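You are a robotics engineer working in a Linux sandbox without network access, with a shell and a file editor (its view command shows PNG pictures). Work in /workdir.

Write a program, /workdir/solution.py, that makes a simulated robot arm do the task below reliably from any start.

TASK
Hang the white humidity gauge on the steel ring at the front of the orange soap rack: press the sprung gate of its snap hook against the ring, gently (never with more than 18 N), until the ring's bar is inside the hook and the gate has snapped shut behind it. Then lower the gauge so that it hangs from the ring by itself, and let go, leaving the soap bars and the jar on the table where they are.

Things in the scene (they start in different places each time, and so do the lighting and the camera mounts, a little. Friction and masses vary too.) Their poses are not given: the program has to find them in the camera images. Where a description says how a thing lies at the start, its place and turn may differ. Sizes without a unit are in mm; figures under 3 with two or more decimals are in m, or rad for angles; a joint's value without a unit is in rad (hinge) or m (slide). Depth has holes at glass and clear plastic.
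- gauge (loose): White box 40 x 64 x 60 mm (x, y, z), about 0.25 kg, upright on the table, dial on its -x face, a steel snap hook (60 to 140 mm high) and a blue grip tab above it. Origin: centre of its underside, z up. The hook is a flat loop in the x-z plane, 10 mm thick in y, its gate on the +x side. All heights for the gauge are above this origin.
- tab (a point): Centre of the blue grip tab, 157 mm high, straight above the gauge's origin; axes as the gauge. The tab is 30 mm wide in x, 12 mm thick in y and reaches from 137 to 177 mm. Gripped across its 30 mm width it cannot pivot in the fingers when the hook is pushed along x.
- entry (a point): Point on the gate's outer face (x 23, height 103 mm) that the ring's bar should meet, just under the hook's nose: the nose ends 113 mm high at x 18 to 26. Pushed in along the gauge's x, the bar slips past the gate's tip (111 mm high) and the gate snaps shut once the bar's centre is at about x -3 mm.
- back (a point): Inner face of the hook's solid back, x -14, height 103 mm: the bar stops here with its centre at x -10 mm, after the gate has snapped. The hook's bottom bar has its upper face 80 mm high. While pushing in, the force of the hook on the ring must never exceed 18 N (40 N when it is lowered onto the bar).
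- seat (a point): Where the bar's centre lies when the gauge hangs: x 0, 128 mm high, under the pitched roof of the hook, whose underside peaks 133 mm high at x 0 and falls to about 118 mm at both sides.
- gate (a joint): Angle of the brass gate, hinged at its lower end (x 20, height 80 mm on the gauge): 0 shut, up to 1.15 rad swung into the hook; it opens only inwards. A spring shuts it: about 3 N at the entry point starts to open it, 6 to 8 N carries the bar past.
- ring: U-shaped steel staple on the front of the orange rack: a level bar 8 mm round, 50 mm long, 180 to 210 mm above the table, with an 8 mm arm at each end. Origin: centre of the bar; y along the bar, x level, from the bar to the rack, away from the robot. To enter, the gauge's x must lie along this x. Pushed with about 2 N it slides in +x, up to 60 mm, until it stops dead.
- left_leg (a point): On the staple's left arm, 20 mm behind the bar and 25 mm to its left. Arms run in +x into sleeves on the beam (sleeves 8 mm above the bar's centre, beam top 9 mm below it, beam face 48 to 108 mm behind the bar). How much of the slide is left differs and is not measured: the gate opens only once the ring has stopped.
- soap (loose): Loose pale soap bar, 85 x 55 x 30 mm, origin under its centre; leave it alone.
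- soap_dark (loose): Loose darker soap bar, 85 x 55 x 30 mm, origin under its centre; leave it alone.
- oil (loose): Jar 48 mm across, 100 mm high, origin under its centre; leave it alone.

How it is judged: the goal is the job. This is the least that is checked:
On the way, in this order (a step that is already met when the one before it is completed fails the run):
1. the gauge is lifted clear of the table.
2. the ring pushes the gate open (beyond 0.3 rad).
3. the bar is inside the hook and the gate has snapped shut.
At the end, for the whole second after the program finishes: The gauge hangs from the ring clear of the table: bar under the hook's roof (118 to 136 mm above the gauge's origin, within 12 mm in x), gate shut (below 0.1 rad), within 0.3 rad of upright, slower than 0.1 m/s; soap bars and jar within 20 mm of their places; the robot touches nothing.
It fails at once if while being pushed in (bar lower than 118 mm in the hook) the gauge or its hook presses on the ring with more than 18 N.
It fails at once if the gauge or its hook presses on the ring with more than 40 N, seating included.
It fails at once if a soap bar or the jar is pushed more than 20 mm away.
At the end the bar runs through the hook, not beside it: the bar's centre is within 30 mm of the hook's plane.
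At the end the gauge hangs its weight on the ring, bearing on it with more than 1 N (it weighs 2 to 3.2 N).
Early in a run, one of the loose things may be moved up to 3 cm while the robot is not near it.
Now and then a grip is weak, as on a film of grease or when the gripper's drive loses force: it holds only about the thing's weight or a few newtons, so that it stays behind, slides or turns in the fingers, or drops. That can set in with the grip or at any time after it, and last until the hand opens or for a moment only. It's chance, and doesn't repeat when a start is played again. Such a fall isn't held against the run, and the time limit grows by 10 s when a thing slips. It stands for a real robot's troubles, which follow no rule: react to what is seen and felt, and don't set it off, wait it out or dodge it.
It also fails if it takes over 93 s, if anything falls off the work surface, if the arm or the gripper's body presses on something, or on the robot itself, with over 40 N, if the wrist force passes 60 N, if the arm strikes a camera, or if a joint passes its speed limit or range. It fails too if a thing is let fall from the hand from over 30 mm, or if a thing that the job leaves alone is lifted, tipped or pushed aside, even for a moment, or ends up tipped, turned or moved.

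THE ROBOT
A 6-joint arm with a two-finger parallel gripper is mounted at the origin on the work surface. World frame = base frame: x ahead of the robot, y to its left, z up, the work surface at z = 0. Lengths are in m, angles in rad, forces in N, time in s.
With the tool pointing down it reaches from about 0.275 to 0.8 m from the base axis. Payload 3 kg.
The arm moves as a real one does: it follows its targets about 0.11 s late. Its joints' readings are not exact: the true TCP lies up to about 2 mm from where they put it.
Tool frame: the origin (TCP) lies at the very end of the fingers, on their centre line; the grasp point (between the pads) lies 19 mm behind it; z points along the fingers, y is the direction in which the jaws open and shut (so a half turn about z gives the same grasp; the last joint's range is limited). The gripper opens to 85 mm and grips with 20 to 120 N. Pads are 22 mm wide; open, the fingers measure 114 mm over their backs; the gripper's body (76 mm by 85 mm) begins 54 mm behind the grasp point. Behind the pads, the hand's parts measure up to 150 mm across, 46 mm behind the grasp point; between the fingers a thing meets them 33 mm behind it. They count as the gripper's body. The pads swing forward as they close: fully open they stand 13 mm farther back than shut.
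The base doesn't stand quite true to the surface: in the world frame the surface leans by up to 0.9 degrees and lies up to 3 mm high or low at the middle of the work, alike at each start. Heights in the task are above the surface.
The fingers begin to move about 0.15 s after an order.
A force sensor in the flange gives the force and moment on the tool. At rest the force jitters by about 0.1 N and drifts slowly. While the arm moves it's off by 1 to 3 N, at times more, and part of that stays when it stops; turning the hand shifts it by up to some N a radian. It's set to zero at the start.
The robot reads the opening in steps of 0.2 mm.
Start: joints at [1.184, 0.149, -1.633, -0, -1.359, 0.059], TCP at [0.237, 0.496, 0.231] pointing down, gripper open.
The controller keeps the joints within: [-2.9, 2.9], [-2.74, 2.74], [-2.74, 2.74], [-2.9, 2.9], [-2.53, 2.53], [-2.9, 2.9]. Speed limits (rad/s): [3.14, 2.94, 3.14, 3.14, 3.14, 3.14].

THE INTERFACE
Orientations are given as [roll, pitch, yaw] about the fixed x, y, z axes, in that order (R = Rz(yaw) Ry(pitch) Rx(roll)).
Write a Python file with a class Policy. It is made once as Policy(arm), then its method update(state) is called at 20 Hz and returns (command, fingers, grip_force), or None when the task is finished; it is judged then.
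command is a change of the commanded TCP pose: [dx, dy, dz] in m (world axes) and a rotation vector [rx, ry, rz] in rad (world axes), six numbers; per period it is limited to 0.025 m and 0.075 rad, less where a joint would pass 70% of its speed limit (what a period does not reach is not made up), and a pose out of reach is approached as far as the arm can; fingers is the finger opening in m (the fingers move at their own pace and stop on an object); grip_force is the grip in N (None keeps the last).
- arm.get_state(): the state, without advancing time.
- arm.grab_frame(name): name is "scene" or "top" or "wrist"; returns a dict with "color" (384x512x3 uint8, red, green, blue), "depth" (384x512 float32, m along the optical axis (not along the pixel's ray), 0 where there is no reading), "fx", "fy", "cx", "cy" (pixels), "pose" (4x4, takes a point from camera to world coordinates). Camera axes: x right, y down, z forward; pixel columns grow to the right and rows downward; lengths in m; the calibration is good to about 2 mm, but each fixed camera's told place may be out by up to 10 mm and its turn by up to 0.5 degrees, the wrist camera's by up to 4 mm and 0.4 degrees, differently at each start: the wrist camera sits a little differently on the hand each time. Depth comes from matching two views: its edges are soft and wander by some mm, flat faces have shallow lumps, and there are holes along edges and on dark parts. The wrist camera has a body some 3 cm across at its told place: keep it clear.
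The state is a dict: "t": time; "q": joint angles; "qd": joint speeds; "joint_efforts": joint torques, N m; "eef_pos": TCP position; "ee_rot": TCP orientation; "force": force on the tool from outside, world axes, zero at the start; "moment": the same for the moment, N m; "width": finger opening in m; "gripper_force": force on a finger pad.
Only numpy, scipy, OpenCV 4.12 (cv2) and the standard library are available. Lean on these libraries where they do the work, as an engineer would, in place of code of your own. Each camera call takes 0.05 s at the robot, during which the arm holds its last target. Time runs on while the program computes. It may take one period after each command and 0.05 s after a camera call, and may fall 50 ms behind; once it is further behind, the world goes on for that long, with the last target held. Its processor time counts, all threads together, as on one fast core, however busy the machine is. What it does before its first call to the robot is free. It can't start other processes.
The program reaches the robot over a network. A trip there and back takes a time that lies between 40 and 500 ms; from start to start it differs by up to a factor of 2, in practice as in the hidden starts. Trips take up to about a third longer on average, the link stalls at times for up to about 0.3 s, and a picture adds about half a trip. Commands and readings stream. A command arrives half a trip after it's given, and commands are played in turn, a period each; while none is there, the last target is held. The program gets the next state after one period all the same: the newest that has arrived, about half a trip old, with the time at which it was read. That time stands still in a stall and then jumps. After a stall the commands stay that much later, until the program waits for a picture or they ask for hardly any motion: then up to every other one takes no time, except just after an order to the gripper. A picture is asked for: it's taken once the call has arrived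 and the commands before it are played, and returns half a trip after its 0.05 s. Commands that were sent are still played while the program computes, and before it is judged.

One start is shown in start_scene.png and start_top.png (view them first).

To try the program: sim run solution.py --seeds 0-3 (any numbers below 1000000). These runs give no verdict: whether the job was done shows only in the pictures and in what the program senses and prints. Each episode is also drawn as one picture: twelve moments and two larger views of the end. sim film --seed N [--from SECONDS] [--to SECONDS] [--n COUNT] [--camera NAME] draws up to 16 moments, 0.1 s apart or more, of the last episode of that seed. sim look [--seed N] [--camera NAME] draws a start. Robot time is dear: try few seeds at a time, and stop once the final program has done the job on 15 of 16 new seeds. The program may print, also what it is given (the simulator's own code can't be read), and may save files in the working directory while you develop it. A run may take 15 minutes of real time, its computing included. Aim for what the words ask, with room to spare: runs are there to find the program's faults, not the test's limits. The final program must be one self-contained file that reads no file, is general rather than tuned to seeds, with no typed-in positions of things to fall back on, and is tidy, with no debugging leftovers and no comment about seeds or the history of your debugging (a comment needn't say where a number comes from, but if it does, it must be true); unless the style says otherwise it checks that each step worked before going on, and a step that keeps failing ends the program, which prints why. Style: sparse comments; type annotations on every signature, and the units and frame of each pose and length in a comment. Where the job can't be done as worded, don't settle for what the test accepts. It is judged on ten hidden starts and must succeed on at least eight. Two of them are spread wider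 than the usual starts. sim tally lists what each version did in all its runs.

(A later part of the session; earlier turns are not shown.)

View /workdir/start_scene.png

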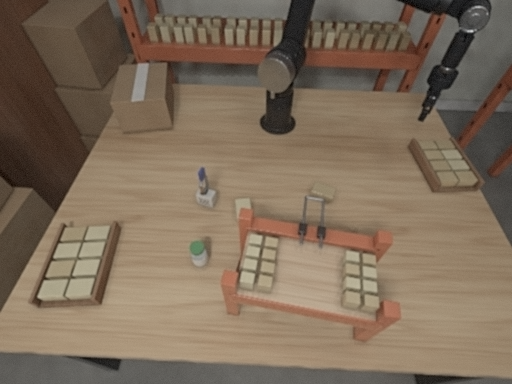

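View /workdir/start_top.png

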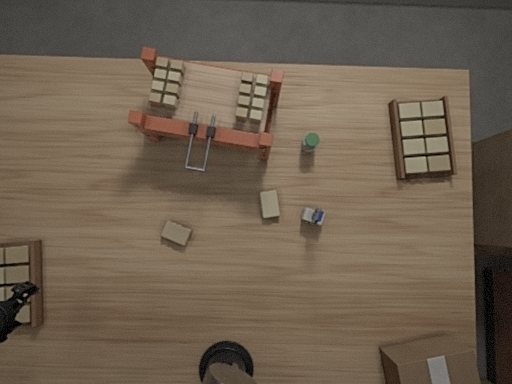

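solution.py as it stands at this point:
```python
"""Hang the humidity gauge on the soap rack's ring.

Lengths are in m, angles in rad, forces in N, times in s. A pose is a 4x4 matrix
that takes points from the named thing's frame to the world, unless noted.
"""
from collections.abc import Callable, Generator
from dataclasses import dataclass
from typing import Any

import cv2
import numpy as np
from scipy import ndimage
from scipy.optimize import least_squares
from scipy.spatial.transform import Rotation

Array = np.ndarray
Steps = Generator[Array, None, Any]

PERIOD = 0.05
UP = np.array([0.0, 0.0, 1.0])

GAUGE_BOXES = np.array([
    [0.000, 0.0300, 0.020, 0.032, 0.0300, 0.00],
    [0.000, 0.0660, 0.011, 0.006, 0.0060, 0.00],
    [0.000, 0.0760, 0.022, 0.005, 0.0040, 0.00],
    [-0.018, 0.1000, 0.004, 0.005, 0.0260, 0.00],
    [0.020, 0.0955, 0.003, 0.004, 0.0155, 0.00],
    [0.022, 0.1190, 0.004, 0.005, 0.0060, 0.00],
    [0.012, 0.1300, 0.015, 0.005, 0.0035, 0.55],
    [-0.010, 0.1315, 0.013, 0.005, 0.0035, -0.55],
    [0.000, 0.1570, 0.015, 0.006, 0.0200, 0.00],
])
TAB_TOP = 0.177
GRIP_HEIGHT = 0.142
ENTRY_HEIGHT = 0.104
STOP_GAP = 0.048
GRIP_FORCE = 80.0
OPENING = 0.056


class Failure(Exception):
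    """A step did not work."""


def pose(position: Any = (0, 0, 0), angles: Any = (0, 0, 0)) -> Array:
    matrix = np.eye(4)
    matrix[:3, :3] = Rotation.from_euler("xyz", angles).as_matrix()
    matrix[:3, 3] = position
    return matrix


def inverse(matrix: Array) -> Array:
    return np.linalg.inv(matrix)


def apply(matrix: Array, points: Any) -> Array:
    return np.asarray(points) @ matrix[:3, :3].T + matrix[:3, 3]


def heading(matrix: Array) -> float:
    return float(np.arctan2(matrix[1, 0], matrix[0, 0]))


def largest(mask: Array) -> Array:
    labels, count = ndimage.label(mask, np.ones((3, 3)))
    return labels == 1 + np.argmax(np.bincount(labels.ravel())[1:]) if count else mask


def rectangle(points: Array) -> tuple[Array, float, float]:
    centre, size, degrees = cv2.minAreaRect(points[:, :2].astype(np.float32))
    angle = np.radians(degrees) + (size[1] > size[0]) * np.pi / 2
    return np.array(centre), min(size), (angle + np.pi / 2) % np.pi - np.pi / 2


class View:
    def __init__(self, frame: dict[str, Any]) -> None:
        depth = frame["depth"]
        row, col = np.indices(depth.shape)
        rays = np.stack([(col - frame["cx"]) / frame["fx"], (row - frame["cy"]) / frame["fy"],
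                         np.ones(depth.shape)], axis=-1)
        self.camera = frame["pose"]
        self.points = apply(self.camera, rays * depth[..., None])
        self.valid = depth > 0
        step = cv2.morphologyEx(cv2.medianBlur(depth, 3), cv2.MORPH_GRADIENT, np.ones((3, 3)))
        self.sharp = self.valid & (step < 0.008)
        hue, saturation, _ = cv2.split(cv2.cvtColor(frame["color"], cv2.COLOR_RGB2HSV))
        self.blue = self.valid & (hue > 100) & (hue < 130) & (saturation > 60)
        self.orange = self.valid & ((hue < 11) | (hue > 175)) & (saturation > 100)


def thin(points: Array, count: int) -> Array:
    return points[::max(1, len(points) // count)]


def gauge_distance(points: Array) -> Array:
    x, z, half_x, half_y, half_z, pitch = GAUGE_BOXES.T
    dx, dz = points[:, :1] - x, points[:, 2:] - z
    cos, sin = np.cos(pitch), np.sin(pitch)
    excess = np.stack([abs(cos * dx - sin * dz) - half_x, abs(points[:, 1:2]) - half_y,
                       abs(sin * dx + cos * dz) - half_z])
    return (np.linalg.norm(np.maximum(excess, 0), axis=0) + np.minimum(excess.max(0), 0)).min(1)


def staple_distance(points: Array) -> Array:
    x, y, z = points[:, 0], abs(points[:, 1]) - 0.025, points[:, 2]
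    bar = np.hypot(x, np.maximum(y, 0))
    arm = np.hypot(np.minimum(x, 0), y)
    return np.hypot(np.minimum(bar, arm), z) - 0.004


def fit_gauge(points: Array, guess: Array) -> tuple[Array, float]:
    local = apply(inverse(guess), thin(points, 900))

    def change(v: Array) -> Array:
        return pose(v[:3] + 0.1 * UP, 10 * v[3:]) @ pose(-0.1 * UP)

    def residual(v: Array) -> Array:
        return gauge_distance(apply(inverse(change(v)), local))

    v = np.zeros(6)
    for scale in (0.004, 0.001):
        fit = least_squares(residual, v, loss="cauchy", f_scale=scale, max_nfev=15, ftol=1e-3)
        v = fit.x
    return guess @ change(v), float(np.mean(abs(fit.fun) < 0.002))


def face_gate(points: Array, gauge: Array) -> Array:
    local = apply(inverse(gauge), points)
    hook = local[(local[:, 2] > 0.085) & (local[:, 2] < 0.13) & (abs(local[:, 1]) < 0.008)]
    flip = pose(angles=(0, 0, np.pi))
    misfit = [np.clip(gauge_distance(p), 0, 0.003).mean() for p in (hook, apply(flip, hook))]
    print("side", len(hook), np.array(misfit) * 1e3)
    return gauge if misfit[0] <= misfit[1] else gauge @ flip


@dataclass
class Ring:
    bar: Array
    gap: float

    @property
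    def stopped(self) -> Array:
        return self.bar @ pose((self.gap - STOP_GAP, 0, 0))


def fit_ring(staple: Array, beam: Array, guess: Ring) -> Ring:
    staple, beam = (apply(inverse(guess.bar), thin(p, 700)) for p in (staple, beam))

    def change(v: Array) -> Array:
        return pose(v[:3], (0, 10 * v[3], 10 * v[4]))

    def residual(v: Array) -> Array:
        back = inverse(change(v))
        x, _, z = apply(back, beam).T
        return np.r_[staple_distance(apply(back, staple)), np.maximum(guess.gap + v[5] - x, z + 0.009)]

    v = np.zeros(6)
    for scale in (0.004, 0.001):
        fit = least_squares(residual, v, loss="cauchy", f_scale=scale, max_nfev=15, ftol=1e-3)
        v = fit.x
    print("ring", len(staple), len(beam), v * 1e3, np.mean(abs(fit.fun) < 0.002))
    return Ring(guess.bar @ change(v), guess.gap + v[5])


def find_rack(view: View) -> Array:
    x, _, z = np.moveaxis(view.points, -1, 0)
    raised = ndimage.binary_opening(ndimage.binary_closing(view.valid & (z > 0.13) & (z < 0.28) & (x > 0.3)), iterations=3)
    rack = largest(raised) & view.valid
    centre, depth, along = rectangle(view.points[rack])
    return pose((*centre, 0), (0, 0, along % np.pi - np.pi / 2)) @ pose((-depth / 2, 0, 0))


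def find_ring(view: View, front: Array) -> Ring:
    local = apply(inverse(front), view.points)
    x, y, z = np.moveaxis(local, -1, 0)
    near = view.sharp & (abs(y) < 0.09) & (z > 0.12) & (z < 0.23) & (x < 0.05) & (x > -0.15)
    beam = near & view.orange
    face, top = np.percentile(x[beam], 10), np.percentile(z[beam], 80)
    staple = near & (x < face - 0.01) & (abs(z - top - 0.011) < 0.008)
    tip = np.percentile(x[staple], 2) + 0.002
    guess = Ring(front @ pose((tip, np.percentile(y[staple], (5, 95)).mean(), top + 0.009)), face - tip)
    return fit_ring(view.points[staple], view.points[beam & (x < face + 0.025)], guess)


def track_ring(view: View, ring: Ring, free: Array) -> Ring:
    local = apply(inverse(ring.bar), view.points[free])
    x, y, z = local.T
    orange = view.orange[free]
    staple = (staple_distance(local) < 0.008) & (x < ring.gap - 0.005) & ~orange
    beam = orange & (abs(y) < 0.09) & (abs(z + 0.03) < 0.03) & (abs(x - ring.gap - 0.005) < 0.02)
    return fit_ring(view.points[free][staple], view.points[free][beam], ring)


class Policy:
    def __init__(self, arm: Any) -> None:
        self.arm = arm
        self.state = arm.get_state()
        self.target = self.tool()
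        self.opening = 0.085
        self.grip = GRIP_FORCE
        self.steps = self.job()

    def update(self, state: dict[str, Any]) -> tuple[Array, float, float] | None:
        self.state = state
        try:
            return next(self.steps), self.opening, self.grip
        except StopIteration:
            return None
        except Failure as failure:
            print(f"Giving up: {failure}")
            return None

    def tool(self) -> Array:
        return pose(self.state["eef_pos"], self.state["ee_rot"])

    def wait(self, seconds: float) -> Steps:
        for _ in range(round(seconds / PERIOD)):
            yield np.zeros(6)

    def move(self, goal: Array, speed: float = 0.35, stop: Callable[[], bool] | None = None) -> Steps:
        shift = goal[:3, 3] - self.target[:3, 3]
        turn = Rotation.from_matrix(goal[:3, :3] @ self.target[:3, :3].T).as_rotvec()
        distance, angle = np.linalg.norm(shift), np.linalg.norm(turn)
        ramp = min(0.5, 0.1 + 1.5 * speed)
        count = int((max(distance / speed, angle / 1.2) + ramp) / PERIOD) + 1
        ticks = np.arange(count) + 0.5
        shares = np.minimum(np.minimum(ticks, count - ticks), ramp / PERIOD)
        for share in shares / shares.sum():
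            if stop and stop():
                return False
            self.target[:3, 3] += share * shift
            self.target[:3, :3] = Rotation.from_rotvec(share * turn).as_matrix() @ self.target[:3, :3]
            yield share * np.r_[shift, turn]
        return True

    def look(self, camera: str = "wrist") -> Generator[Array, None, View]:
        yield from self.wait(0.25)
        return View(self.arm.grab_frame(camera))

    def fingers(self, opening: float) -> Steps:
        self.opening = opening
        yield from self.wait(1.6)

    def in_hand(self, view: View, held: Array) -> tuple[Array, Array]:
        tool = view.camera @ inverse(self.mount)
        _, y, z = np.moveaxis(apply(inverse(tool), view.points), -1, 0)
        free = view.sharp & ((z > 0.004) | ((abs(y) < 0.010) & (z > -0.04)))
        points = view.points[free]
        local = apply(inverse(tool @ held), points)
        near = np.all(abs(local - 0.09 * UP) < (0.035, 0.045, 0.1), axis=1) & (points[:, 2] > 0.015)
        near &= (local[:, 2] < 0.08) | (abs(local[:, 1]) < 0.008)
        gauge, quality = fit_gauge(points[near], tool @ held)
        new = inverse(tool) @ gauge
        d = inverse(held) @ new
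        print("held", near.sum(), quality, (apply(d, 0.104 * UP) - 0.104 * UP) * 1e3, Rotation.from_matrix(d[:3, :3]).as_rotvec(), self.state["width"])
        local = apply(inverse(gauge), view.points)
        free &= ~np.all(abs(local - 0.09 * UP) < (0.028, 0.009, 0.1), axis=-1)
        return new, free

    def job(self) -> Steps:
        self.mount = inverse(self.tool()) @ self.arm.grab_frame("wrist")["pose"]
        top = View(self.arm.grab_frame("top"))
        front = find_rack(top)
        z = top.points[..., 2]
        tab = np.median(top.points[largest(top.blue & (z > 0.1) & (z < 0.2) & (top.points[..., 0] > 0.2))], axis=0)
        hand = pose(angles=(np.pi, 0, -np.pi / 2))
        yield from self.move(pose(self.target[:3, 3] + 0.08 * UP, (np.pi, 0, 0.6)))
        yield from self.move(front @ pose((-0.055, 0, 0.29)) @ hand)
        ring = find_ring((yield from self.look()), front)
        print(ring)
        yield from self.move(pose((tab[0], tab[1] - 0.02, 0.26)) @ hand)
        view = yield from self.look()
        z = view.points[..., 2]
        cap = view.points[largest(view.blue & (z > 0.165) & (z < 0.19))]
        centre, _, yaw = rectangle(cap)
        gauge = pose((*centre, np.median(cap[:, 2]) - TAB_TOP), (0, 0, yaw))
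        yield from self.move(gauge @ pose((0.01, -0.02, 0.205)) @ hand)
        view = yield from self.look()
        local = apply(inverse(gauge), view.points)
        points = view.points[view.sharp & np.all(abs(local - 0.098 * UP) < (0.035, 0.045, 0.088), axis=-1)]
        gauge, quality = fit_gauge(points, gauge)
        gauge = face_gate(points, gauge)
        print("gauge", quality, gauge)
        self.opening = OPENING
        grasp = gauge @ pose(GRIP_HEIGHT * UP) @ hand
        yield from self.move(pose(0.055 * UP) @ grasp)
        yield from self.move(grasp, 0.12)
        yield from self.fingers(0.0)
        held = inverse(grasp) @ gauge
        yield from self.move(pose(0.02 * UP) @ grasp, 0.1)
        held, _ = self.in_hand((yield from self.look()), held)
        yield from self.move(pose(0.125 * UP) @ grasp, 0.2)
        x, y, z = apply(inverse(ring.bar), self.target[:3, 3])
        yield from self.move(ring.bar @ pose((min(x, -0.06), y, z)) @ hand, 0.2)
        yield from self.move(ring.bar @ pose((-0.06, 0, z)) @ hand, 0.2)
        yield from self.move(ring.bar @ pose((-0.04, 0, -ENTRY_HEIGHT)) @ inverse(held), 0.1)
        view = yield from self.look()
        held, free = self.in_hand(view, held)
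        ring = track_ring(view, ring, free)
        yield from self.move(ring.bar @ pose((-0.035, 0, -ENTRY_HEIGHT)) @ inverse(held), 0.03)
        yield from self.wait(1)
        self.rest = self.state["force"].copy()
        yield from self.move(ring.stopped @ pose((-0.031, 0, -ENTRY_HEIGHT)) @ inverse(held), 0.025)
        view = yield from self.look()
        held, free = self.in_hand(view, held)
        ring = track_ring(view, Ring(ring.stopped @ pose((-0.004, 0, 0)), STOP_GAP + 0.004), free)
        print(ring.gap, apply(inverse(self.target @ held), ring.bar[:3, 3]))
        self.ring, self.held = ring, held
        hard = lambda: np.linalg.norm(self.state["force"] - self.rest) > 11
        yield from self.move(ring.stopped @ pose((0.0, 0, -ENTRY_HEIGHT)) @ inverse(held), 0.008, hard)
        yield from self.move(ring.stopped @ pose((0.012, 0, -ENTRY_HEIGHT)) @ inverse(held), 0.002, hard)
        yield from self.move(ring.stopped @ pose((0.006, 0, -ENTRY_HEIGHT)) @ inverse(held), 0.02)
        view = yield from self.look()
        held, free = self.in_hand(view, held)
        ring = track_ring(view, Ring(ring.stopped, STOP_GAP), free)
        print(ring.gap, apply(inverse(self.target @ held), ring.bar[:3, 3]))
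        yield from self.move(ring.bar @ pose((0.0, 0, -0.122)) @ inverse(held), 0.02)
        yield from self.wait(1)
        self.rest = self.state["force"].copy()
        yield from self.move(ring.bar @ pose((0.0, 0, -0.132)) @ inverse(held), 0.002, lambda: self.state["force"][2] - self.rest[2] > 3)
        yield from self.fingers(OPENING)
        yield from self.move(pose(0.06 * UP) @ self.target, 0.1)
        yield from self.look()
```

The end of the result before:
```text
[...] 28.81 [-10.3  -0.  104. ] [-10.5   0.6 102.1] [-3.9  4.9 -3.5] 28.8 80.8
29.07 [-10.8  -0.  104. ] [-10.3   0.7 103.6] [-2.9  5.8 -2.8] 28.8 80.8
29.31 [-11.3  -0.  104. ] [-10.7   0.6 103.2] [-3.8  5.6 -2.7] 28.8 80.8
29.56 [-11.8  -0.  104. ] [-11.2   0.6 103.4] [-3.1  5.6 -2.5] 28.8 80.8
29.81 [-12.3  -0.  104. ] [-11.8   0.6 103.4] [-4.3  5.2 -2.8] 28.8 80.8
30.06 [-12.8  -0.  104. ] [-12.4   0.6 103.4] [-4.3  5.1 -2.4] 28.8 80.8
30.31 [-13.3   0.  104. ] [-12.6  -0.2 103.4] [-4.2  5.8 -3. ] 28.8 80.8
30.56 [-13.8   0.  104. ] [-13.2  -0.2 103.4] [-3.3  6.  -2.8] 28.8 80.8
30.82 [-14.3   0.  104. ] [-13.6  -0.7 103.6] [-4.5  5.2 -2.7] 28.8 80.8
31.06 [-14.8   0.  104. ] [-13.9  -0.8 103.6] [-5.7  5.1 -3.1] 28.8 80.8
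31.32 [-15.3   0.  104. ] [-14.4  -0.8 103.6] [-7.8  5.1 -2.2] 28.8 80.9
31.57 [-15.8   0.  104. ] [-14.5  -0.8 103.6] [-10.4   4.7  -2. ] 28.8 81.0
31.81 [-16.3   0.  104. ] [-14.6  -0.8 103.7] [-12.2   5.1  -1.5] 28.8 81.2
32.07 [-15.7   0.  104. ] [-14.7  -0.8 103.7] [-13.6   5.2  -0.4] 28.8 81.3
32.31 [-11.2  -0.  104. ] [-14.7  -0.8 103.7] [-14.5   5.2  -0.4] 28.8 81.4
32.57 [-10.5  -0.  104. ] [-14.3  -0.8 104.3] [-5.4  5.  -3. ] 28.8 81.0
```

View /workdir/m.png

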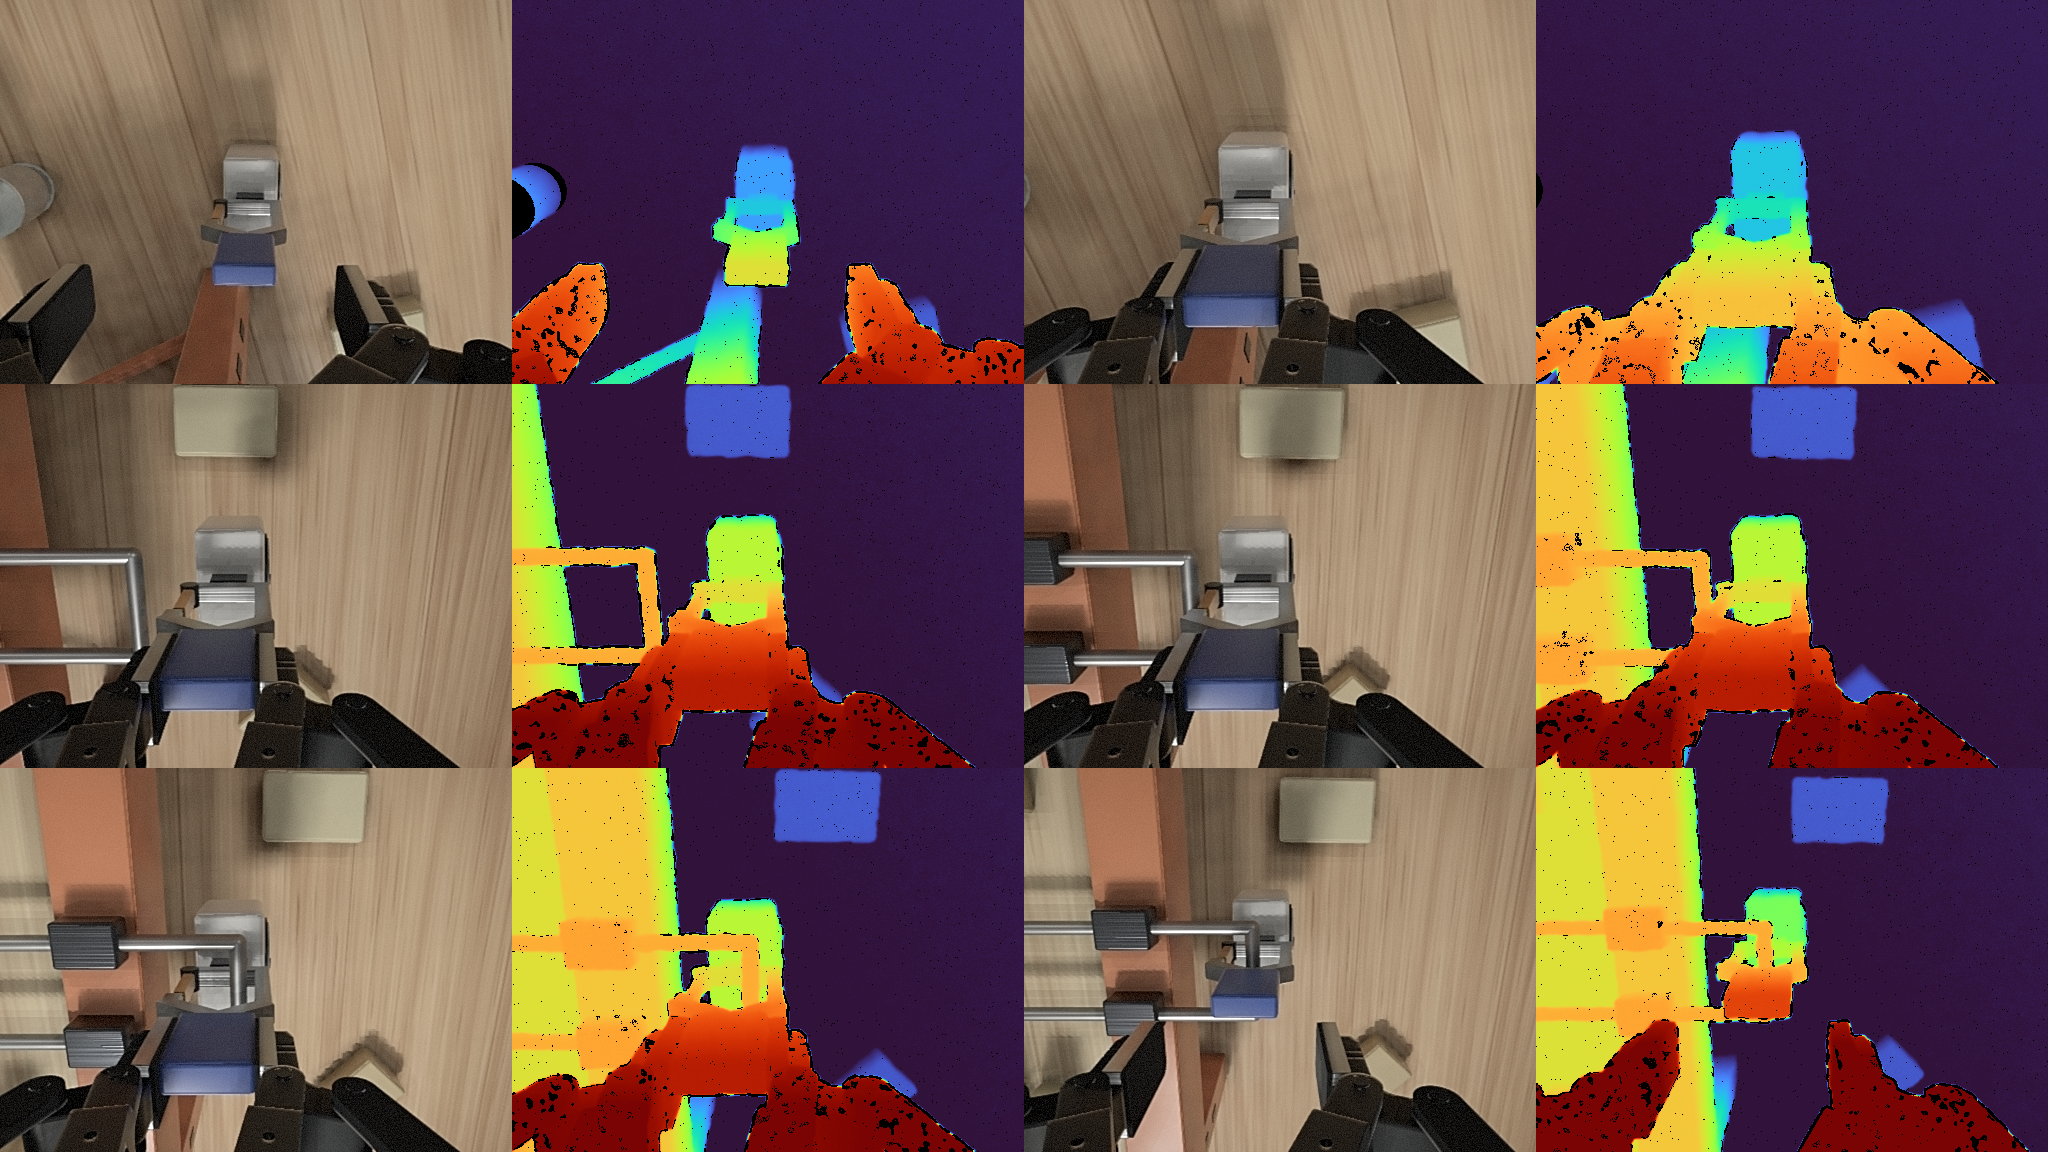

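```bash
cd /workdir; cat > solution.py <<'E'
"""Hang the humidity gauge on the soap rack's ring.

Lengths are in m, angles in rad, forces in N, times in s. A pose is a 4x4 matrix that
takes points from a thing's own frame to the world frame, unless noted otherwise.
"""
from collections.abc import Callable, Generator
from dataclasses import dataclass
from typing import Any

import cv2
import numpy as np
from scipy import ndimage
from scipy.optimize import least_squares
from scipy.spatial import KDTree
from scipy.spatial.transform import Rotation

Array = np.ndarray
Steps = Generator[Array, None, Any]  # yields one arm command per period

PERIOD = 0.05  # s
UP = np.array([0.0, 0.0, 1.0])
ATTEMPTS = 4

# Gauge frame, m: centre x, centre z, half sizes x, y, z, and pitch (rad) of each part.
GAUGE_BOXES = np.array([
    [0.000, 0.0300, 0.020, 0.032, 0.0300, 0.00],  # body
    [0.000, 0.0660, 0.011, 0.006, 0.0060, 0.00],  # neck
    [0.000, 0.0760, 0.022, 0.005, 0.0040, 0.00],  # bottom bar
    [-0.018, 0.1000, 0.004, 0.005, 0.0260, 0.00],  # back
    [0.020, 0.0955, 0.003, 0.004, 0.0155, 0.00],  # gate
    [0.022, 0.1190, 0.004, 0.005, 0.0060, 0.00],  # nose
    [0.012, 0.1300, 0.015, 0.005, 0.0035, 0.55],  # roof
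    [-0.010, 0.1315, 0.013, 0.005, 0.0035, -0.55],  # roof
    [0.000, 0.1570, 0.015, 0.006, 0.0200, 0.00],  # tab
])
# Gauge frame, m.
TAB_TOP = 0.177
GRIP_HEIGHT = 0.142  # of the fingertips
ENTRY_HEIGHT = 0.1045  # of the bar while it passes the gate
SEAT_HEIGHT = 0.128  # of the bar once the gauge hangs
GATE_X = 0.027  # of the bar when it touches the shut gate
SNAPPED_X = -0.007  # of the bar between the gate's snap and the hook's back

STOP_GAP = 0.048  # m, ring frame x from the bar to the beam's face at the end of the slide
STANDOFF = 0.065  # m, ring frame, in front of the bar: gauge and hand pass the rack here
OPENING = 0.054  # m between the pads around the tab
GRIP_FORCE = 70.0  # N
PUSH_LIMIT = 12.5  # N


class Failure(Exception):
    """A step did not work."""


def pose(position: Any = (0, 0, 0), angles: Any = (0, 0, 0)) -> Array:
    """Pose from a position (m) and roll, pitch, yaw (rad), both in the parent frame."""
    matrix = np.eye(4)
    matrix[:3, :3] = Rotation.from_euler("xyz", angles).as_matrix()
    matrix[:3, 3] = position
    return matrix


def apply(matrix: Array, points: Any) -> Array:
    return np.asarray(points) @ matrix[:3, :3].T + matrix[:3, 3]


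def local(matrix: Array, points: Any) -> Array:
    """World points (m) in the frame whose pose is given."""
    return (np.asarray(points) - matrix[:3, 3]) @ matrix[:3, :3]


def heading(matrix: Array) -> float:
    return float(np.arctan2(matrix[1, 0], matrix[0, 0]))


def wrap(angle: float) -> float:
    return (angle + np.pi) % (2 * np.pi) - np.pi


def hand(side: int) -> Array:
    """Tool pose in the gauge frame: jaws along x, camera on the +y (1) or -y (-1) side."""
    return pose(angles=(np.pi, 0, side * np.pi / 2))


def tilt_and_twist(tool: Array) -> Array:
    """Tool orientation as a lean (rotation vector x, y, world) after a yaw counted from its bearing; rad."""
    lean = Rotation.align_vectors([tool[:3, 2]], [-UP])[0]
    yaw = heading(lean.inv().as_matrix() @ tool[:3, :3])
    bearing = np.arctan2(tool[1, 3], tool[0, 3])
    return np.r_[lean.as_rotvec()[:2], bearing + wrap(yaw - bearing)]


def largest(mask: Array) -> Array:
    labels, count = ndimage.label(mask, np.ones((3, 3)))
    return labels == 1 + np.argmax(np.bincount(labels.ravel())[1:]) if count else mask


def rectangle(points: Array) -> tuple[Array, float, float]:
    """Centre (m, world xy), short side (m) and long side's yaw (rad) of the points' footprint."""
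    centre, size, degrees = cv2.minAreaRect(points[:, :2].astype(np.float32))
    angle = np.radians(degrees) + (size[1] > size[0]) * np.pi / 2
    return np.array(centre), min(size), wrap(2 * angle) / 2


def thin(points: Array, count: int) -> Array:
    return points[::max(1, len(points) // count)]


class View:
    """One picture as world points (m), with per-pixel masks."""

    def __init__(self, frame: dict[str, Any]) -> None:
        depth = frame["depth"]
        row, col = np.indices(depth.shape)
        rays = np.stack([(col - frame["cx"]) / frame["fx"], (row - frame["cy"]) / frame["fy"],
                         np.ones(depth.shape)], axis=-1)
        self.camera = frame["pose"]
        self.points = apply(self.camera, rays * depth[..., None])
        self.valid = depth > 0
        step = cv2.morphologyEx(cv2.medianBlur(depth, 3), cv2.MORPH_GRADIENT, np.ones((3, 3)))
        self.sharp = self.valid & (step < 0.008)
        hue, saturation, value = cv2.split(cv2.cvtColor(cv2.blur(frame["color"], (3, 3)), cv2.COLOR_RGB2HSV))
        self.blue = self.valid & (hue > 100) & (hue < 130) & (saturation > 55) & (value > 35)

    def hide_hand(self, tool: Array, width: float) -> None:
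        """Mask out the fingers; tool is the TCP's pose and width the opening (m)."""
        x, y, z = np.moveaxis(local(tool, self.points), -1, 0)
        hidden = (z < 0.004) & (abs(x) < 0.045) & (abs(y) < 0.085) & ((abs(y) > width / 2 - 0.004) | (z < -0.045))
        for mask in (self.valid, self.sharp, self.blue):
            mask &= ~hidden


def gauge_distance(points: Array) -> Array:
    """Signed distance (m) to the gauge of points in its frame."""
    x, z, half_x, half_y, half_z, pitch = GAUGE_BOXES.T
    dx, dz = points[:, :1] - x, points[:, 2:] - z
    cos, sin = np.cos(pitch), np.sin(pitch)
    excess = np.stack([abs(cos * dx - sin * dz) - half_x, abs(points[:, 1:2]) - half_y,
                       abs(sin * dx + cos * dz) - half_z])
    return (np.linalg.norm(np.maximum(excess, 0), axis=0) + np.minimum(excess.max(0), 0)).min(1)


def staple_distance(points: Array) -> Array:
    """Signed distance (m) to the staple of points in the ring frame."""
    x, y, z = points[..., 0], abs(points[..., 1]) - 0.025, points[..., 2]
    bar, arm = np.hypot(x, np.maximum(y, 0)), np.hypot(np.minimum(x, 0), y)
    return np.hypot(np.minimum(bar, arm), z) - 0.004


def robust_fit(residual: Callable[[Array], Array], name: str) -> Array:
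    """Six parameters that bring most residuals (m) near zero."""
    values = np.zeros(6)
    for scale in (0.004, 0.001):
        fit = least_squares(residual, values, loss="cauchy", f_scale=scale, max_nfev=15, ftol=1e-3)
        values = fit.x
    if np.mean(abs(fit.fun) < 0.002) < 0.75:
        raise Failure(f"what is seen does not match the {name}")
    return values


def fit_gauge(points: Array, guess: Array) -> Array:
    """The gauge's pose from world points (m) around a guessed pose."""
    def change(values: Array) -> Array:
        return pose(values[:3] + 0.1 * UP, 10 * values[3:]) @ pose(-0.1 * UP)

    near = local(guess, thin(points, 4000))
    near = thin(near[gauge_distance(near) < 0.01], 800)
    if len(near) < 200:
        raise Failure("the gauge is not where it was expected")
    return guess @ change(robust_fit(lambda v: gauge_distance(local(change(v), near)), "gauge"))


def points_around(view: View, gauge: Array) -> Array:
    """World points (m) off the table in the neighbourhood of a gauge pose."""
    inside = np.all(abs(local(gauge, view.points) - 0.09 * UP) < (0.04, 0.05, 0.105), axis=-1)
    return view.points[view.sharp & inside & (view.points[..., 2] > 0.014)]


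def face_gate(points: Array, gauge: Array) -> Array:
    """The gauge's pose, given a half turn if the hook's outline matches better that way."""
    hook = local(gauge, points)
    hook = hook[(hook[:, 2] > 0.085) & (hook[:, 2] < 0.13) & (abs(hook[:, 1]) < 0.008)]
    if len(hook) < 100:
        raise Failure("the hook cannot be seen")
    flip = pose(angles=(0, 0, np.pi))
    misfit = [np.clip(gauge_distance(p), 0, 0.003).mean() for p in (hook, apply(flip, hook))]
    return gauge if misfit[0] <= misfit[1] else gauge @ flip


def gate_is_shut(view: View, gauge: Array) -> bool:
    x, y, z = local(gauge, view.points[view.valid]).T
    return np.sum((x > 0.016) & (x < 0.025) & (abs(y) < 0.007) & (z > 0.092) & (z < 0.106)) > 25


def find_tab(view: View, low: float, high: float) -> Array:
    """World points (m) of the blue tab, sought between two heights (m)."""
    x, _, z = np.moveaxis(view.points, -1, 0)
    tab = view.points[largest(view.blue & (z > low) & (z < high) & (x > 0.15))]
    if len(tab) < 5:
        raise Failure("the gauge's blue tab cannot be seen")
    return tab


def guess_upright(view: View, tab: Array) -> Array:
    """Rough pose of an upright gauge from its tab's world points (m)."""
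    top = np.percentile(tab[:, 2], 85)
    centre, _, yaw = rectangle(tab[tab[:, 2] > top - 0.004])
    return pose((*centre, top - TAB_TOP), (0, 0, yaw))


@dataclass
class Ring:
    bar: Array  # pose of the ring frame
    gap: float  # m, ring frame x from the bar to the beam's face

    def slid_to(self, gap: float) -> "Ring":
        return Ring(self.bar @ pose((self.gap - gap, 0, 0)), gap)


def fit_ring(staple: Array, beam: Array, guess: Ring) -> Ring:
    """The ring from world points (m) of the staple and of the beam's front edge."""
    if min(len(staple), len(beam)) < 100:
        raise Failure("the ring cannot be seen")
    staple, beam = (local(guess.bar, thin(points, 600)) for points in (staple, beam))

    def change(values: Array) -> Array:
        return pose(values[:3], (0, 10 * values[3], 10 * values[4]))

    def residual(values: Array) -> Array:
        moved = change(values)
        x, _, z = local(moved, beam).T
        return np.r_[staple_distance(local(moved, staple)), np.maximum(guess.gap + values[5] - x, z + 0.009)]

    values = robust_fit(residual, "ring")
    return Ring(guess.bar @ change(values), guess.gap + values[5])


def find_rack(view: View) -> Array:
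    """Rough pose of the middle of the rack's front, on the table, x into the rack."""
    x, _, z = np.moveaxis(view.points, -1, 0)
    raised = ndimage.binary_closing(view.valid & (z > 0.13) & (z < 0.28) & (x > 0.3))
    rack = largest(ndimage.binary_opening(raised, iterations=3)) & view.valid
    if rack.sum() < 2000:
        raise Failure("the rack cannot be seen")
    centre, depth, along = rectangle(view.points[rack])
    return pose((*centre, 0), (0, 0, along % np.pi - np.pi / 2)) @ pose((-depth / 2, 0, 0))


def find_ring(view: View, front: Array) -> Ring:
    """The ring, as the thin thing that juts out from the rack's rough front pose."""
    x, y, z = np.moveaxis(local(front, view.points), -1, 0)
    near = view.valid & (abs(y) < 0.09) & (z > 0.12) & (z < 0.23) & (x < 0.06) & (x > -0.15)
    solid = cv2.morphologyEx(ndimage.binary_closing(near).astype(np.uint8), cv2.MORPH_OPEN, np.ones((27, 27)))
    rack = largest(solid > 0) & near & view.sharp
    if not rack.any():
        raise Failure("the rack's beam cannot be seen")
    face = np.percentile(x[rack], 10)
    staple = largest(near & (x < face - 0.012) & (z > 0.165)) & view.sharp
    if not staple.any():
        raise Failure("the ring cannot be seen")
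    tip = np.percentile(x[staple], 2) + 0.002
    centre = (tip, np.percentile(y[staple], (5, 95)).mean(), np.median(z[staple]) - 0.003)
    return fit_ring(view.points[staple], view.points[rack & (x < face + 0.025)], Ring(front @ pose(centre), face - tip))


def track_ring(view: View, ring: Ring, gauge: Array) -> Ring:
    """The ring, wherever it now is along its slide, in a picture that shows the gauge too."""
    points = view.points[view.sharp]
    x, y, z = local(ring.bar, points).T
    beam = (abs(y) > 0.038) & (abs(y) < 0.1) & (abs(z + 0.03) < 0.028) & (abs(x - ring.gap - 0.008) < 0.016)
    steel = points[(abs(y) < 0.035) & (abs(z) < 0.008) & (x > -0.07) & (x < ring.gap - 0.005)]
    steel = steel[gauge_distance(local(gauge, steel)) > 0.003]
    slides = [ring.slid_to(gap) for gap in np.arange(STOP_GAP, STOP_GAP + 0.064, 0.003)]
    sample = thin(steel, 500)
    ring = max(slides, key=lambda r: np.sum(staple_distance(local(r.bar, sample)) < 0.003))
    return fit_ring(steel[staple_distance(local(ring.bar, steel)) < 0.005], points[beam], ring)


def find_clutter(view: View, tab: Array) -> Array:
    """World points (m, z above the table) of all that stands on the table but the gauge at tab."""
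    points = view.points[ndimage.binary_erosion(view.valid)]
    points = points[(abs(points[:, 0] - 0.5) < 0.3) & (abs(points[:, 1]) < 0.55)]
    table = thin(points[abs(points[:, 2] - np.median(points[:, 2])) < 0.015], 2000)
    plane = np.linalg.lstsq(np.c_[table[:, :2], np.ones(len(table))], table[:, 2], rcond=None)[0]
    points[:, 2] -= points[:, :2] @ plane[:2] + plane[2]
    apart = np.linalg.norm(points[:, :2] - tab[:2], axis=1) > 0.055
    return points[apart & (points[:, 2] > 0.018) & (points[:, 2] < 0.28)]


def is_hooked(bar: Array) -> bool:
    """Whether the bar's centre (m, gauge frame) lies inside the hook."""
    return -0.013 < bar[0] < 0.012 and abs(bar[1]) < 0.025 and 0.09 < bar[2] < 0.135


class Policy:
    def __init__(self, arm: Any) -> None:
        self.arm = arm
        self.state = arm.get_state()
        self.target = self.tool()  # commanded TCP pose
        self.opening = 0.085  # m
        self.mount = np.eye(4)  # wrist camera's pose in the tool frame
        self.held = np.eye(4)  # gauge's pose in the tool frame
        self.ring = Ring(np.eye(4), STOP_GAP)
        self.clutter = np.empty((0, 3))  # m, world xy and height above the table
        self.table = 0.0  # m, world z where the gauge stood
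        self.steps = self.job()

    def update(self, state: dict[str, Any]) -> tuple[Array, float, float] | None:
        self.state = state
        try:
            command = next(self.steps)
        except StopIteration:
            return None
        except Failure as failure:
            print(f"Giving up: {failure}.")
            return None
        return command, self.opening, GRIP_FORCE

    def tool(self) -> Array:
        return pose(self.state["eef_pos"], self.state["ee_rot"])

    def gripping(self) -> bool:
        return 0.025 < self.state["width"] < 0.033

    def wait(self, seconds: float) -> Steps:
        for _ in range(round(seconds / PERIOD)):
            yield np.zeros(6)

    def move(self, goal: Array, speed: float = 0.35, stop: Callable[[], bool] = lambda: False) -> Steps:
        """Take the TCP straight to a pose at speed (m/s); returns False if stopped early."""
        start, shift = self.target[:3, 3].copy(), goal[:3, 3] - self.target[:3, 3]
        first = tilt_and_twist(self.target)
        turn = tilt_and_twist(goal) - first
        ramp = min(0.4, 0.1 + 1.5 * speed)
        count = int((max(np.linalg.norm(shift) / speed, np.linalg.norm(turn) / 1.1) + ramp) / PERIOD) + 1
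        ticks = np.arange(count) + 0.5
        shares = np.minimum(np.minimum(ticks, count - ticks), ramp / PERIOD)
        for done in np.cumsum(shares) / shares.sum():
            if stop():
                return False
            lean_x, lean_y, yaw = first + done * turn
            before, self.target = self.target, pose(start + done * shift, (np.pi, 0, yaw))
            self.target[:3, :3] = Rotation.from_rotvec((lean_x, lean_y, 0)).as_matrix() @ self.target[:3, :3]
            yield np.r_[self.target[:3, 3] - before[:3, 3],
                        Rotation.from_matrix(self.target[:3, :3] @ before[:3, :3].T).as_rotvec()]
        return True

    def rise(self, height: float) -> Steps:
        """Raise the TCP to at least a height (m, world z)."""
        if height > self.target[2, 3]:
            yield from self.move(pose((height - self.target[2, 3]) * UP) @ self.target, 0.2)

    def look(self) -> Generator[Array, None, View]:
        """A wrist picture with the arm at rest; the state is fresh afterwards too."""
        yield from self.wait(0.25)
        view = View(self.arm.grab_frame("wrist"))
        yield from self.wait(PERIOD)
        view.hide_hand(view.camera @ np.linalg.inv(self.mount), self.state["width"])
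        return view

    def fingers(self, opening: float) -> Steps:
        """Order an opening (m) and wait until the fingers have moved and come to rest."""
        self.opening = opening
        widths = [self.state["width"]]
        for _ in range(round(2.5 / PERIOD)):
            yield np.zeros(6)
            widths.append(self.state["width"])
            arrived = abs(widths[-1] - opening) < 0.002 or (opening < widths[-1] and self.state["gripper_force"] > 15)
            if arrived and np.ptp(widths[-4:]) < 0.0005:
                return

    def survey(self) -> Generator[Array, None, Array]:
        """Find the ring and the clutter; returns the tab's rough position (m, world)."""
        self.mount = np.linalg.inv(self.tool()) @ self.arm.grab_frame("wrist")["pose"]
        top = View(self.arm.grab_frame("top"))
        front = find_rack(top)
        tab = np.median(find_tab(top, 0.08, 0.21), axis=0)
        self.clutter = find_clutter(top, tab)
        yield from self.rise(0.30)
        problem = None
        for offset in (0.0, 0.025, -0.025):
            yield from self.move(front @ pose((-0.05, offset, 0.30)) @ hand(-1), 0.45)
            try:
                self.ring = find_ring((yield from self.look()), front)
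                return tab
            except Failure as failure:
                problem = failure
        raise problem

    def hand_side(self, gauge: Array) -> int:
        """The side for the camera that keeps the last joint well within its range."""
        bearing = np.arctan2(gauge[1, 3], gauge[0, 3])
        return -1 if abs(wrap(heading(gauge) - np.pi / 2 - bearing)) < 2.5 else 1

    def locate(self, tab: Array) -> Generator[Array, None, Array]:
        """The gauge's pose, from a rough position of its tab (m, world)."""
        self.opening = OPENING
        yield from self.rise(0.29)
        yield from self.move(pose((tab[0], tab[1] - 0.01, 0.29)) @ hand(-1))
        view = yield from self.look()
        gauge = guess_upright(view, find_tab(view, 0.02, 0.28))
        gauge = fit_gauge(points_around(view, gauge), gauge)
        if gauge[2, 3] > 0.04:
            return gauge
        side = self.hand_side(gauge)
        yield from self.move(gauge @ pose((-0.01 * side, 0.015 * side, 0.21)) @ hand(side), 0.25)
        view = yield from self.look()
        gauge = guess_upright(view, find_tab(view, 0.12, 0.21))
        points = points_around(view, gauge)
        return face_gate(points, fit_gauge(points, gauge))

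    def carry(self, gauge: Array, speed: float) -> Steps:
        """Take the held gauge to a pose at speed (m/s)."""
        if not (yield from self.move(gauge @ np.linalg.inv(self.held), speed, lambda: not self.gripping())):
            raise Failure("the gauge slipped out of the grip")

    def check_grip(self) -> Generator[Array, None, tuple[View, Array, float]]:
        """Measure the gauge in the hand: the picture, its pose, and how far (m) the hook has shifted."""
        view = yield from self.look()
        if self.state["width"] < 0.02:
            raise Failure("the gauge is not in the hand")
        tool = view.camera @ np.linalg.inv(self.mount)
        expected = tool @ self.held
        points = points_around(view, expected)
        points = points[staple_distance(local(self.ring.bar, points)) > 0.004]
        sample = thin(points, 300)
        guesses = [expected @ pose(-slide * UP) for slide in np.arange(0, 0.036, 0.004)]
        gauge = fit_gauge(points, max(guesses, key=lambda g: np.sum(abs(gauge_distance(local(g, sample))) < 0.003)))
        self.held = np.linalg.inv(tool) @ gauge
        shift = local(expected, apply(gauge, ENTRY_HEIGHT * UP)) - ENTRY_HEIGHT * UP
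        return view, gauge, float(np.linalg.norm(shift))

    def pick(self, gauge: Array) -> Steps:
        grasp = gauge @ pose(GRIP_HEIGHT * UP) @ hand(self.hand_side(gauge))
        self.table = gauge[2, 3]
        self.held = np.linalg.inv(grasp) @ gauge
        yield from self.move(pose(0.05 * UP) @ grasp, 0.2)
        yield from self.move(grasp, 0.12)
        yield from self.fingers(0.0)
        if not self.gripping():
            raise Failure("the fingers did not close on the tab")
        yield from self.carry(pose(0.015 * UP) @ gauge, 0.08)
        _, lifted, _ = yield from self.check_grip()
        if lifted[2, 3] - self.table < 0.01:
            raise Failure("the gauge did not come up with the hand")

    def bring(self) -> Steps:
        """Carry the gauge around the rack, above the clutter, to just in front of the bar."""
        bar = self.ring.bar
        start = self.target @ self.held
        x, y, _ = local(bar, start[:3, 3])
        route = [start[:3, 3], apply(bar, (min(x, -STANDOFF), y, 0)), apply(bar, (-STANDOFF, 0, 0))]
        track = np.vstack([np.linspace(a[:2], b[:2], 25) for a, b in zip(route, route[1:])])
        loose = self.clutter[local(bar, self.clutter)[:, 0] < self.ring.gap - 0.025]
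        loose = np.vstack([loose[loose[:, 2] < 0.115], self.clutter[abs(local(bar, self.clutter)[:, 1]) > 0.24]])
        below = loose[KDTree(track).query(loose[:, :2])[0] < 0.075, 2]
        height = self.table + np.clip(below.max(initial=0) + 0.02, 0.02, 0.125)
        yield from self.carry(pose((height - start[2, 3]) * UP) @ start, 0.15)
        for point in route[1:]:
            yield from self.carry(pose((*point[:2], height), (0, 0, heading(bar))), 0.18)
        yield from self.carry(bar @ pose((-0.038, 0, -ENTRY_HEIGHT)), 0.12)

    def observe(self) -> Generator[Array, None, tuple[Array, float, bool]]:
        """The bar's centre (m, gauge frame), the hook's shift in the hand (m), whether the gate is shut."""
        view, gauge, shift = yield from self.check_grip()
        self.ring = track_ring(view, self.ring, gauge)
        return local(gauge, self.ring.bar[:3, 3]), shift, gate_is_shut(view, gauge)

    def press(self, gap: float, x: float, speed: float, rest: Array) -> Steps:
        """Bring the bar, slid to gap (m), to x (m, gauge frame); backs off above PUSH_LIMIT over rest (N, world)."""
        def trouble() -> bool:
            return np.linalg.norm(self.state["force"] - rest) > PUSH_LIMIT or not self.gripping()

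        goal = self.ring.slid_to(gap).bar @ pose((-x, 0, -ENTRY_HEIGHT)) @ np.linalg.inv(self.held)
        if not (yield from self.move(goal, speed, trouble)):
            back = self.tool()[:3, 3] - 0.002 * self.ring.bar[:3, 0] - self.target[:3, 3]
            yield from self.move(pose(back) @ self.target, 0.08)

    def clip_on(self) -> Steps:
        """Slide the ring to its stop, then press on until the gate has snapped shut behind the bar."""
        _, shift, _ = yield from self.observe()
        if shift > 0.004:
            raise Failure("the gauge slid in the fingers on the way")
        rest = self.state["force"].copy()
        yield from self.press(self.ring.gap, GATE_X + 0.003, 0.04, rest)
        yield from self.press(min(self.ring.gap, STOP_GAP + 0.003), GATE_X + 0.001, 0.035, rest)
        bar, shift, _ = yield from self.observe()
        if shift > 0.003 or abs(bar[2] - ENTRY_HEIGHT) > 0.004:
            raise Failure("the gate did not meet the bar at the right height")
        yield from self.press(STOP_GAP, 0.018, 0.012, rest)
        yield from self.press(STOP_GAP, -0.002, 0.016, rest)
        for x in SNAPPED_X - np.array([0, 0.001, 0.002]):
            yield from self.press(STOP_GAP, x, 0.005, rest)
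            bar, _, shut = yield from self.observe()
            if not is_hooked(bar):
                raise Failure("the bar did not get into the hook")
            if shut:
                return
        raise Failure("the gate did not snap shut")

    def seat(self) -> Steps:
        """Lower the gauge until the ring takes its weight."""
        def at(height: float) -> Array:
            return self.ring.bar @ pose(-height * UP) @ np.linalg.inv(self.held)

        yield from self.move(at(SEAT_HEIGHT - 0.003), 0.025)
        yield from self.observe()
        rest = self.state["force"][2]
        yield from self.move(at(SEAT_HEIGHT + 0.002), 0.002, lambda: self.state["force"][2] - rest > 2.0)

    def let_go(self) -> Steps:
        yield from self.fingers(OPENING)
        yield from self.move(pose(0.06 * UP) @ self.target, 0.1)

    def hangs(self) -> Generator[Array, None, bool]:
        """Whether the gauge is seen hanging on the bar, upright, with its gate shut."""
        view = yield from self.look()
        try:
            gauge = guess_upright(view, find_tab(view, self.ring.bar[2, 3], 0.3))
            gauge = gauge @ pose(angles=(0, 0, np.pi * (gauge[:3, 0] @ self.ring.bar[:3, 0] < 0)))
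            points = points_around(view, gauge)
            gauge = fit_gauge(points[staple_distance(local(self.ring.bar, points)) > 0.004], gauge)
            self.ring = track_ring(view, self.ring, gauge)
        except Failure:
            return False
        bar = local(gauge, self.ring.bar[:3, 3])
        return is_hooked(bar) and bar[2] > 0.12 and gauge[2, 2] > np.cos(0.25) and gate_is_shut(view, gauge)

    def free_spot(self, near: Array) -> Array:
        """Upright gauge pose on a clear patch of table in front of the ring, close to near (m, world)."""
        grid = np.mgrid[0.3:0.65:0.01, -0.4:0.4:0.01].reshape(2, -1).T
        spots = np.c_[grid, np.full(len(grid), self.table)]
        clear = KDTree(self.clutter[:, :2]).query(grid)[0] > 0.08
        spots = spots[clear & (local(self.ring.bar, spots)[:, 0] < -0.09) & (np.linalg.norm(grid, axis=1) > 0.33)]
        if not len(spots):
            raise Failure("there is no room to put the gauge down")
        return pose(spots[np.argmin(np.linalg.norm(spots - near, axis=1))], (0, 0, heading(self.ring.bar)))

    def put_down(self) -> Steps:
        """Stand the held gauge on the table."""
        gauge = self.target @ self.held
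        spot = pose((*gauge[:2, 3], self.table), (0, 0, heading(gauge)))
        if gauge[2, 3] > self.table + 0.02:
            x = local(self.ring.bar, gauge[:3, 3])[0]
            if x > -0.05:
                yield from self.carry(pose(-(x + 0.05) * self.ring.bar[:3, 0]) @ gauge, 0.08)
            spot = self.free_spot(gauge[:3, 3])
            yield from self.carry(pose(0.045 * UP) @ spot, 0.15)
        yield from self.carry(pose(0.002 * UP) @ spot, 0.08)

    def recover(self) -> Steps:
        """Get the hand empty after a failed step, leaving the gauge on the ring or on the table."""
        try:
            _, gauge, _ = yield from self.check_grip()
            if is_hooked(local(gauge, self.ring.bar[:3, 3])):
                yield from self.seat()
            else:
                yield from self.put_down()
        except Failure as failure:
            print(f"While recovering: {failure}.")
        yield from self.let_go()

    def job(self) -> Steps:
        tab = yield from self.survey()
        for _ in range(ATTEMPTS):
            try:
                gauge = yield from self.locate(tab)
                yield from self.pick(gauge)
                yield from self.bring()
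                yield from self.clip_on()
                yield from self.seat()
                yield from self.let_go()
            except Failure as failure:
                print(f"At {self.state['t']:.0f} s: {failure}.")
                if self.opening == 0:
                    yield from self.recover()
            if (yield from self.hangs()):
                print("The gauge hangs on the ring.")
                return
            tab = self.target[:3, 3].copy()
        raise Failure(f"the gauge is not on the ring after {ATTEMPTS} attempts")
E
cat > devtail.py <<'E'

import pickle
np.set_printoptions(precision=3,suppress=True,linewidth=170)
class _Arm:
    def __init__(s,a): s.a=a;s.fr=[]
    def get_state(s): return s.a.get_state()
    def grab_frame(s,n):
        f=s.a.grab_frame(n);s.fr.append(dict(f,name=n,t=s.a.get_state()['t']));return f
_gs=gate_is_shut
_info={}
def gate_is_shut(view,gauge):
    x, y, z = local(gauge, view.points[view.valid]).T
    _info['gate']=int(np.sum((x > 0.016) & (x < 0.025) & (abs(y) < 0.007) & (z > 0.092) & (z < 0.106)));_info['g']=gauge
    return _gs(view,gauge)
_P=Policy
class Policy(_P):
    def __init__(s,a):
        s.log=[];s.ph='';s.peak={};super().__init__(_Arm(a))
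    def observe(s):
        r=yield from super().observe()
        print(' t%.1f bar'%s.state['t'],np.round(r[0]*1e3,1),'shift %.1f gate %d gap %.1f'%(r[1]*1e3,_info['gate'],s.ring.gap*1e3));return r
    def press(s,gap,x,v,rest):
        s.rest=rest;s.ph='push';yield from super().press(gap,x,v,rest)
    def seat(s):
        s.ph='seat';yield from super().seat()
    def recover(s):
        s.ph='';yield from super().recover()
    def hangs(s):
        s.ph='';_info.clear();r=yield from super().hangs()
        if 'g' in _info: print(' final bar',np.round(local(_info['g'],s.ring.bar[:3,3])*1e3,1),'tilt %.3f gate %d'%(np.arccos(_info['g'][2,2]),_info['gate']))
        return r
    def update(s,st):
        r=None
        try:
            r=super().update(st);s.log.append(dict(st,target=s.target.copy(),opening=s.opening))
            if s.ph and hasattr(s,'rest'): s.peak[s.ph]=max(s.peak.get(s.ph,0),round(float(np.linalg.norm(st['force']-s.rest)),1))
            if r is not None: r=s.fault(r)
        finally:
            if r is None:
                top=[f for f in s.arm.fr if f['name']=='top'][0]
                n='d/r_%d.pk'%int(abs(top['pose'][0,3]*1e7));print(' saved',n,s.peak)
                pickle.dump((s.log,s.arm.fr,{k:(vars(v) if k=='ring' else v) for k,v in vars(s).items() if k in('ring','held','mount','clutter')}),open(n,'wb'))
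        return r
    def fault(s,r): return r
E
cat solution.py devtail.py > dev.py; sim run dev.py --seeds 3-6
```

```text
seed 3: ran (31.0 s, 0.09 s of it while the program computed)
  peaks (forces smoothed over 0.04 s; joint_speed as a share of its limit): {'wrist_N': 14.05, 'joint_speed': 0.33}
  printed:
     t15.9 bar [ 38.1  -0.6 104.4] shift 0.2 gate 152 gap 101.9
     t18.6 bar [ 25.9  -0.1 104.1] shift 1.4 gate 174 gap 51.8
     t23.0 bar [ -6.3   0.1 103.8] shift 1.2 gate 162 gap 48.1
     t24.7 bar [ -0.5   0.4 124.4] shift 0.3 gate 155 gap 48.1
     final bar [ -0.7  -0.5 128.4] tilt 0.024 gate 68
    The gauge hangs on the ring.
     saved d/r_4531556.pk {'push': 9.4, 'seat': 9.8}
seed 4: ran (29.03 s)
  peaks (forces smoothed over 0.04 s; joint_speed as a share of its limit): {'wrist_N': 12.14, 'joint_speed': 0.32}
  printed:
     t15.0 bar [ 38.   -0.2 104.1] shift 0.3 gate 169 gap 73.7
     t16.9 bar [ 26.5  -0.2 104.6] shift 0.9 gate 175 gap 51.1
     t21.1 bar [ -7.3  -0.1 104. ] shift 0.5 gate 157 gap 48.6
     t22.8 bar [ -1.3   0.6 124.5] shift 0.5 gate 168 gap 49.0
     final bar [  0.3  -0.2 128.5] tilt 0.006 gate 71
    The gauge hangs on the ring.
     saved d/r_4274767.pk {'push': 9.9, 'seat': 8.3}
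seed 5: ran (31.68 s)
  peaks (forces smoothed over 0.04 s; joint_speed as a share of its limit): {'wrist_N': 12.48, 'joint_speed': 0.32}
  printed:
     t16.9 bar [ 38.5  -0.8 105.6] shift 0.1 gate 154 gap 105.5
     t19.7 bar [ 25.5  -0.3 104.7] shift 1.2 gate 158 gap 51.8
     t23.9 bar [ -7.5   0.2 104. ] shift 1.0 gate 158 gap 49.3
     t25.6 bar [ -0.1   1.4 125.5] shift 0.3 gate 167 gap 49.2
     final bar [ -0.3  -1.  128.6] tilt 0.020 gate 83
    The gauge hangs on the ring.
     saved d/r_4375533.pk {'push': 11.9, 'seat': 7.6}
seed 6: ran (32.06 s)
  peaks (forces smoothed over 0.04 s; joint_speed as a share of its limit): {'wrist_N': 14.63, 'joint_speed': 0.23}
  printed:
     t18.6 bar [ 38.3  -1.1 104.3] shift 0.3 gate 184 gap 51.7
     t19.8 bar [ 27.4  -0.1 104.2] shift 0.1 gate 202 gap 51.5
     t24.3 bar [ -7.    0.5 106.1] shift 2.3 gate 198 gap 48.5
     t25.8 bar [ -0.8   0.9 124.4] shift 0.2 gate 187 gap 48.2
     final bar [ -0.5  -0.3 128.6] tilt 0.019 gate 69
    The gauge hangs on the ring.
     saved d/r_4629875.pk {'push': 10.4, 'seat': 6.7}
seed 3 drawn, picture: /workdir/pics/film_11_3.png
seed 4 drawn, picture: /workdir/pics/film_11_4.png
seed 5 drawn, picture: /workdir/pics/film_11_5.png
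seed 6 drawn, picture: /workdir/pics/film_11_6.png
4 run
```

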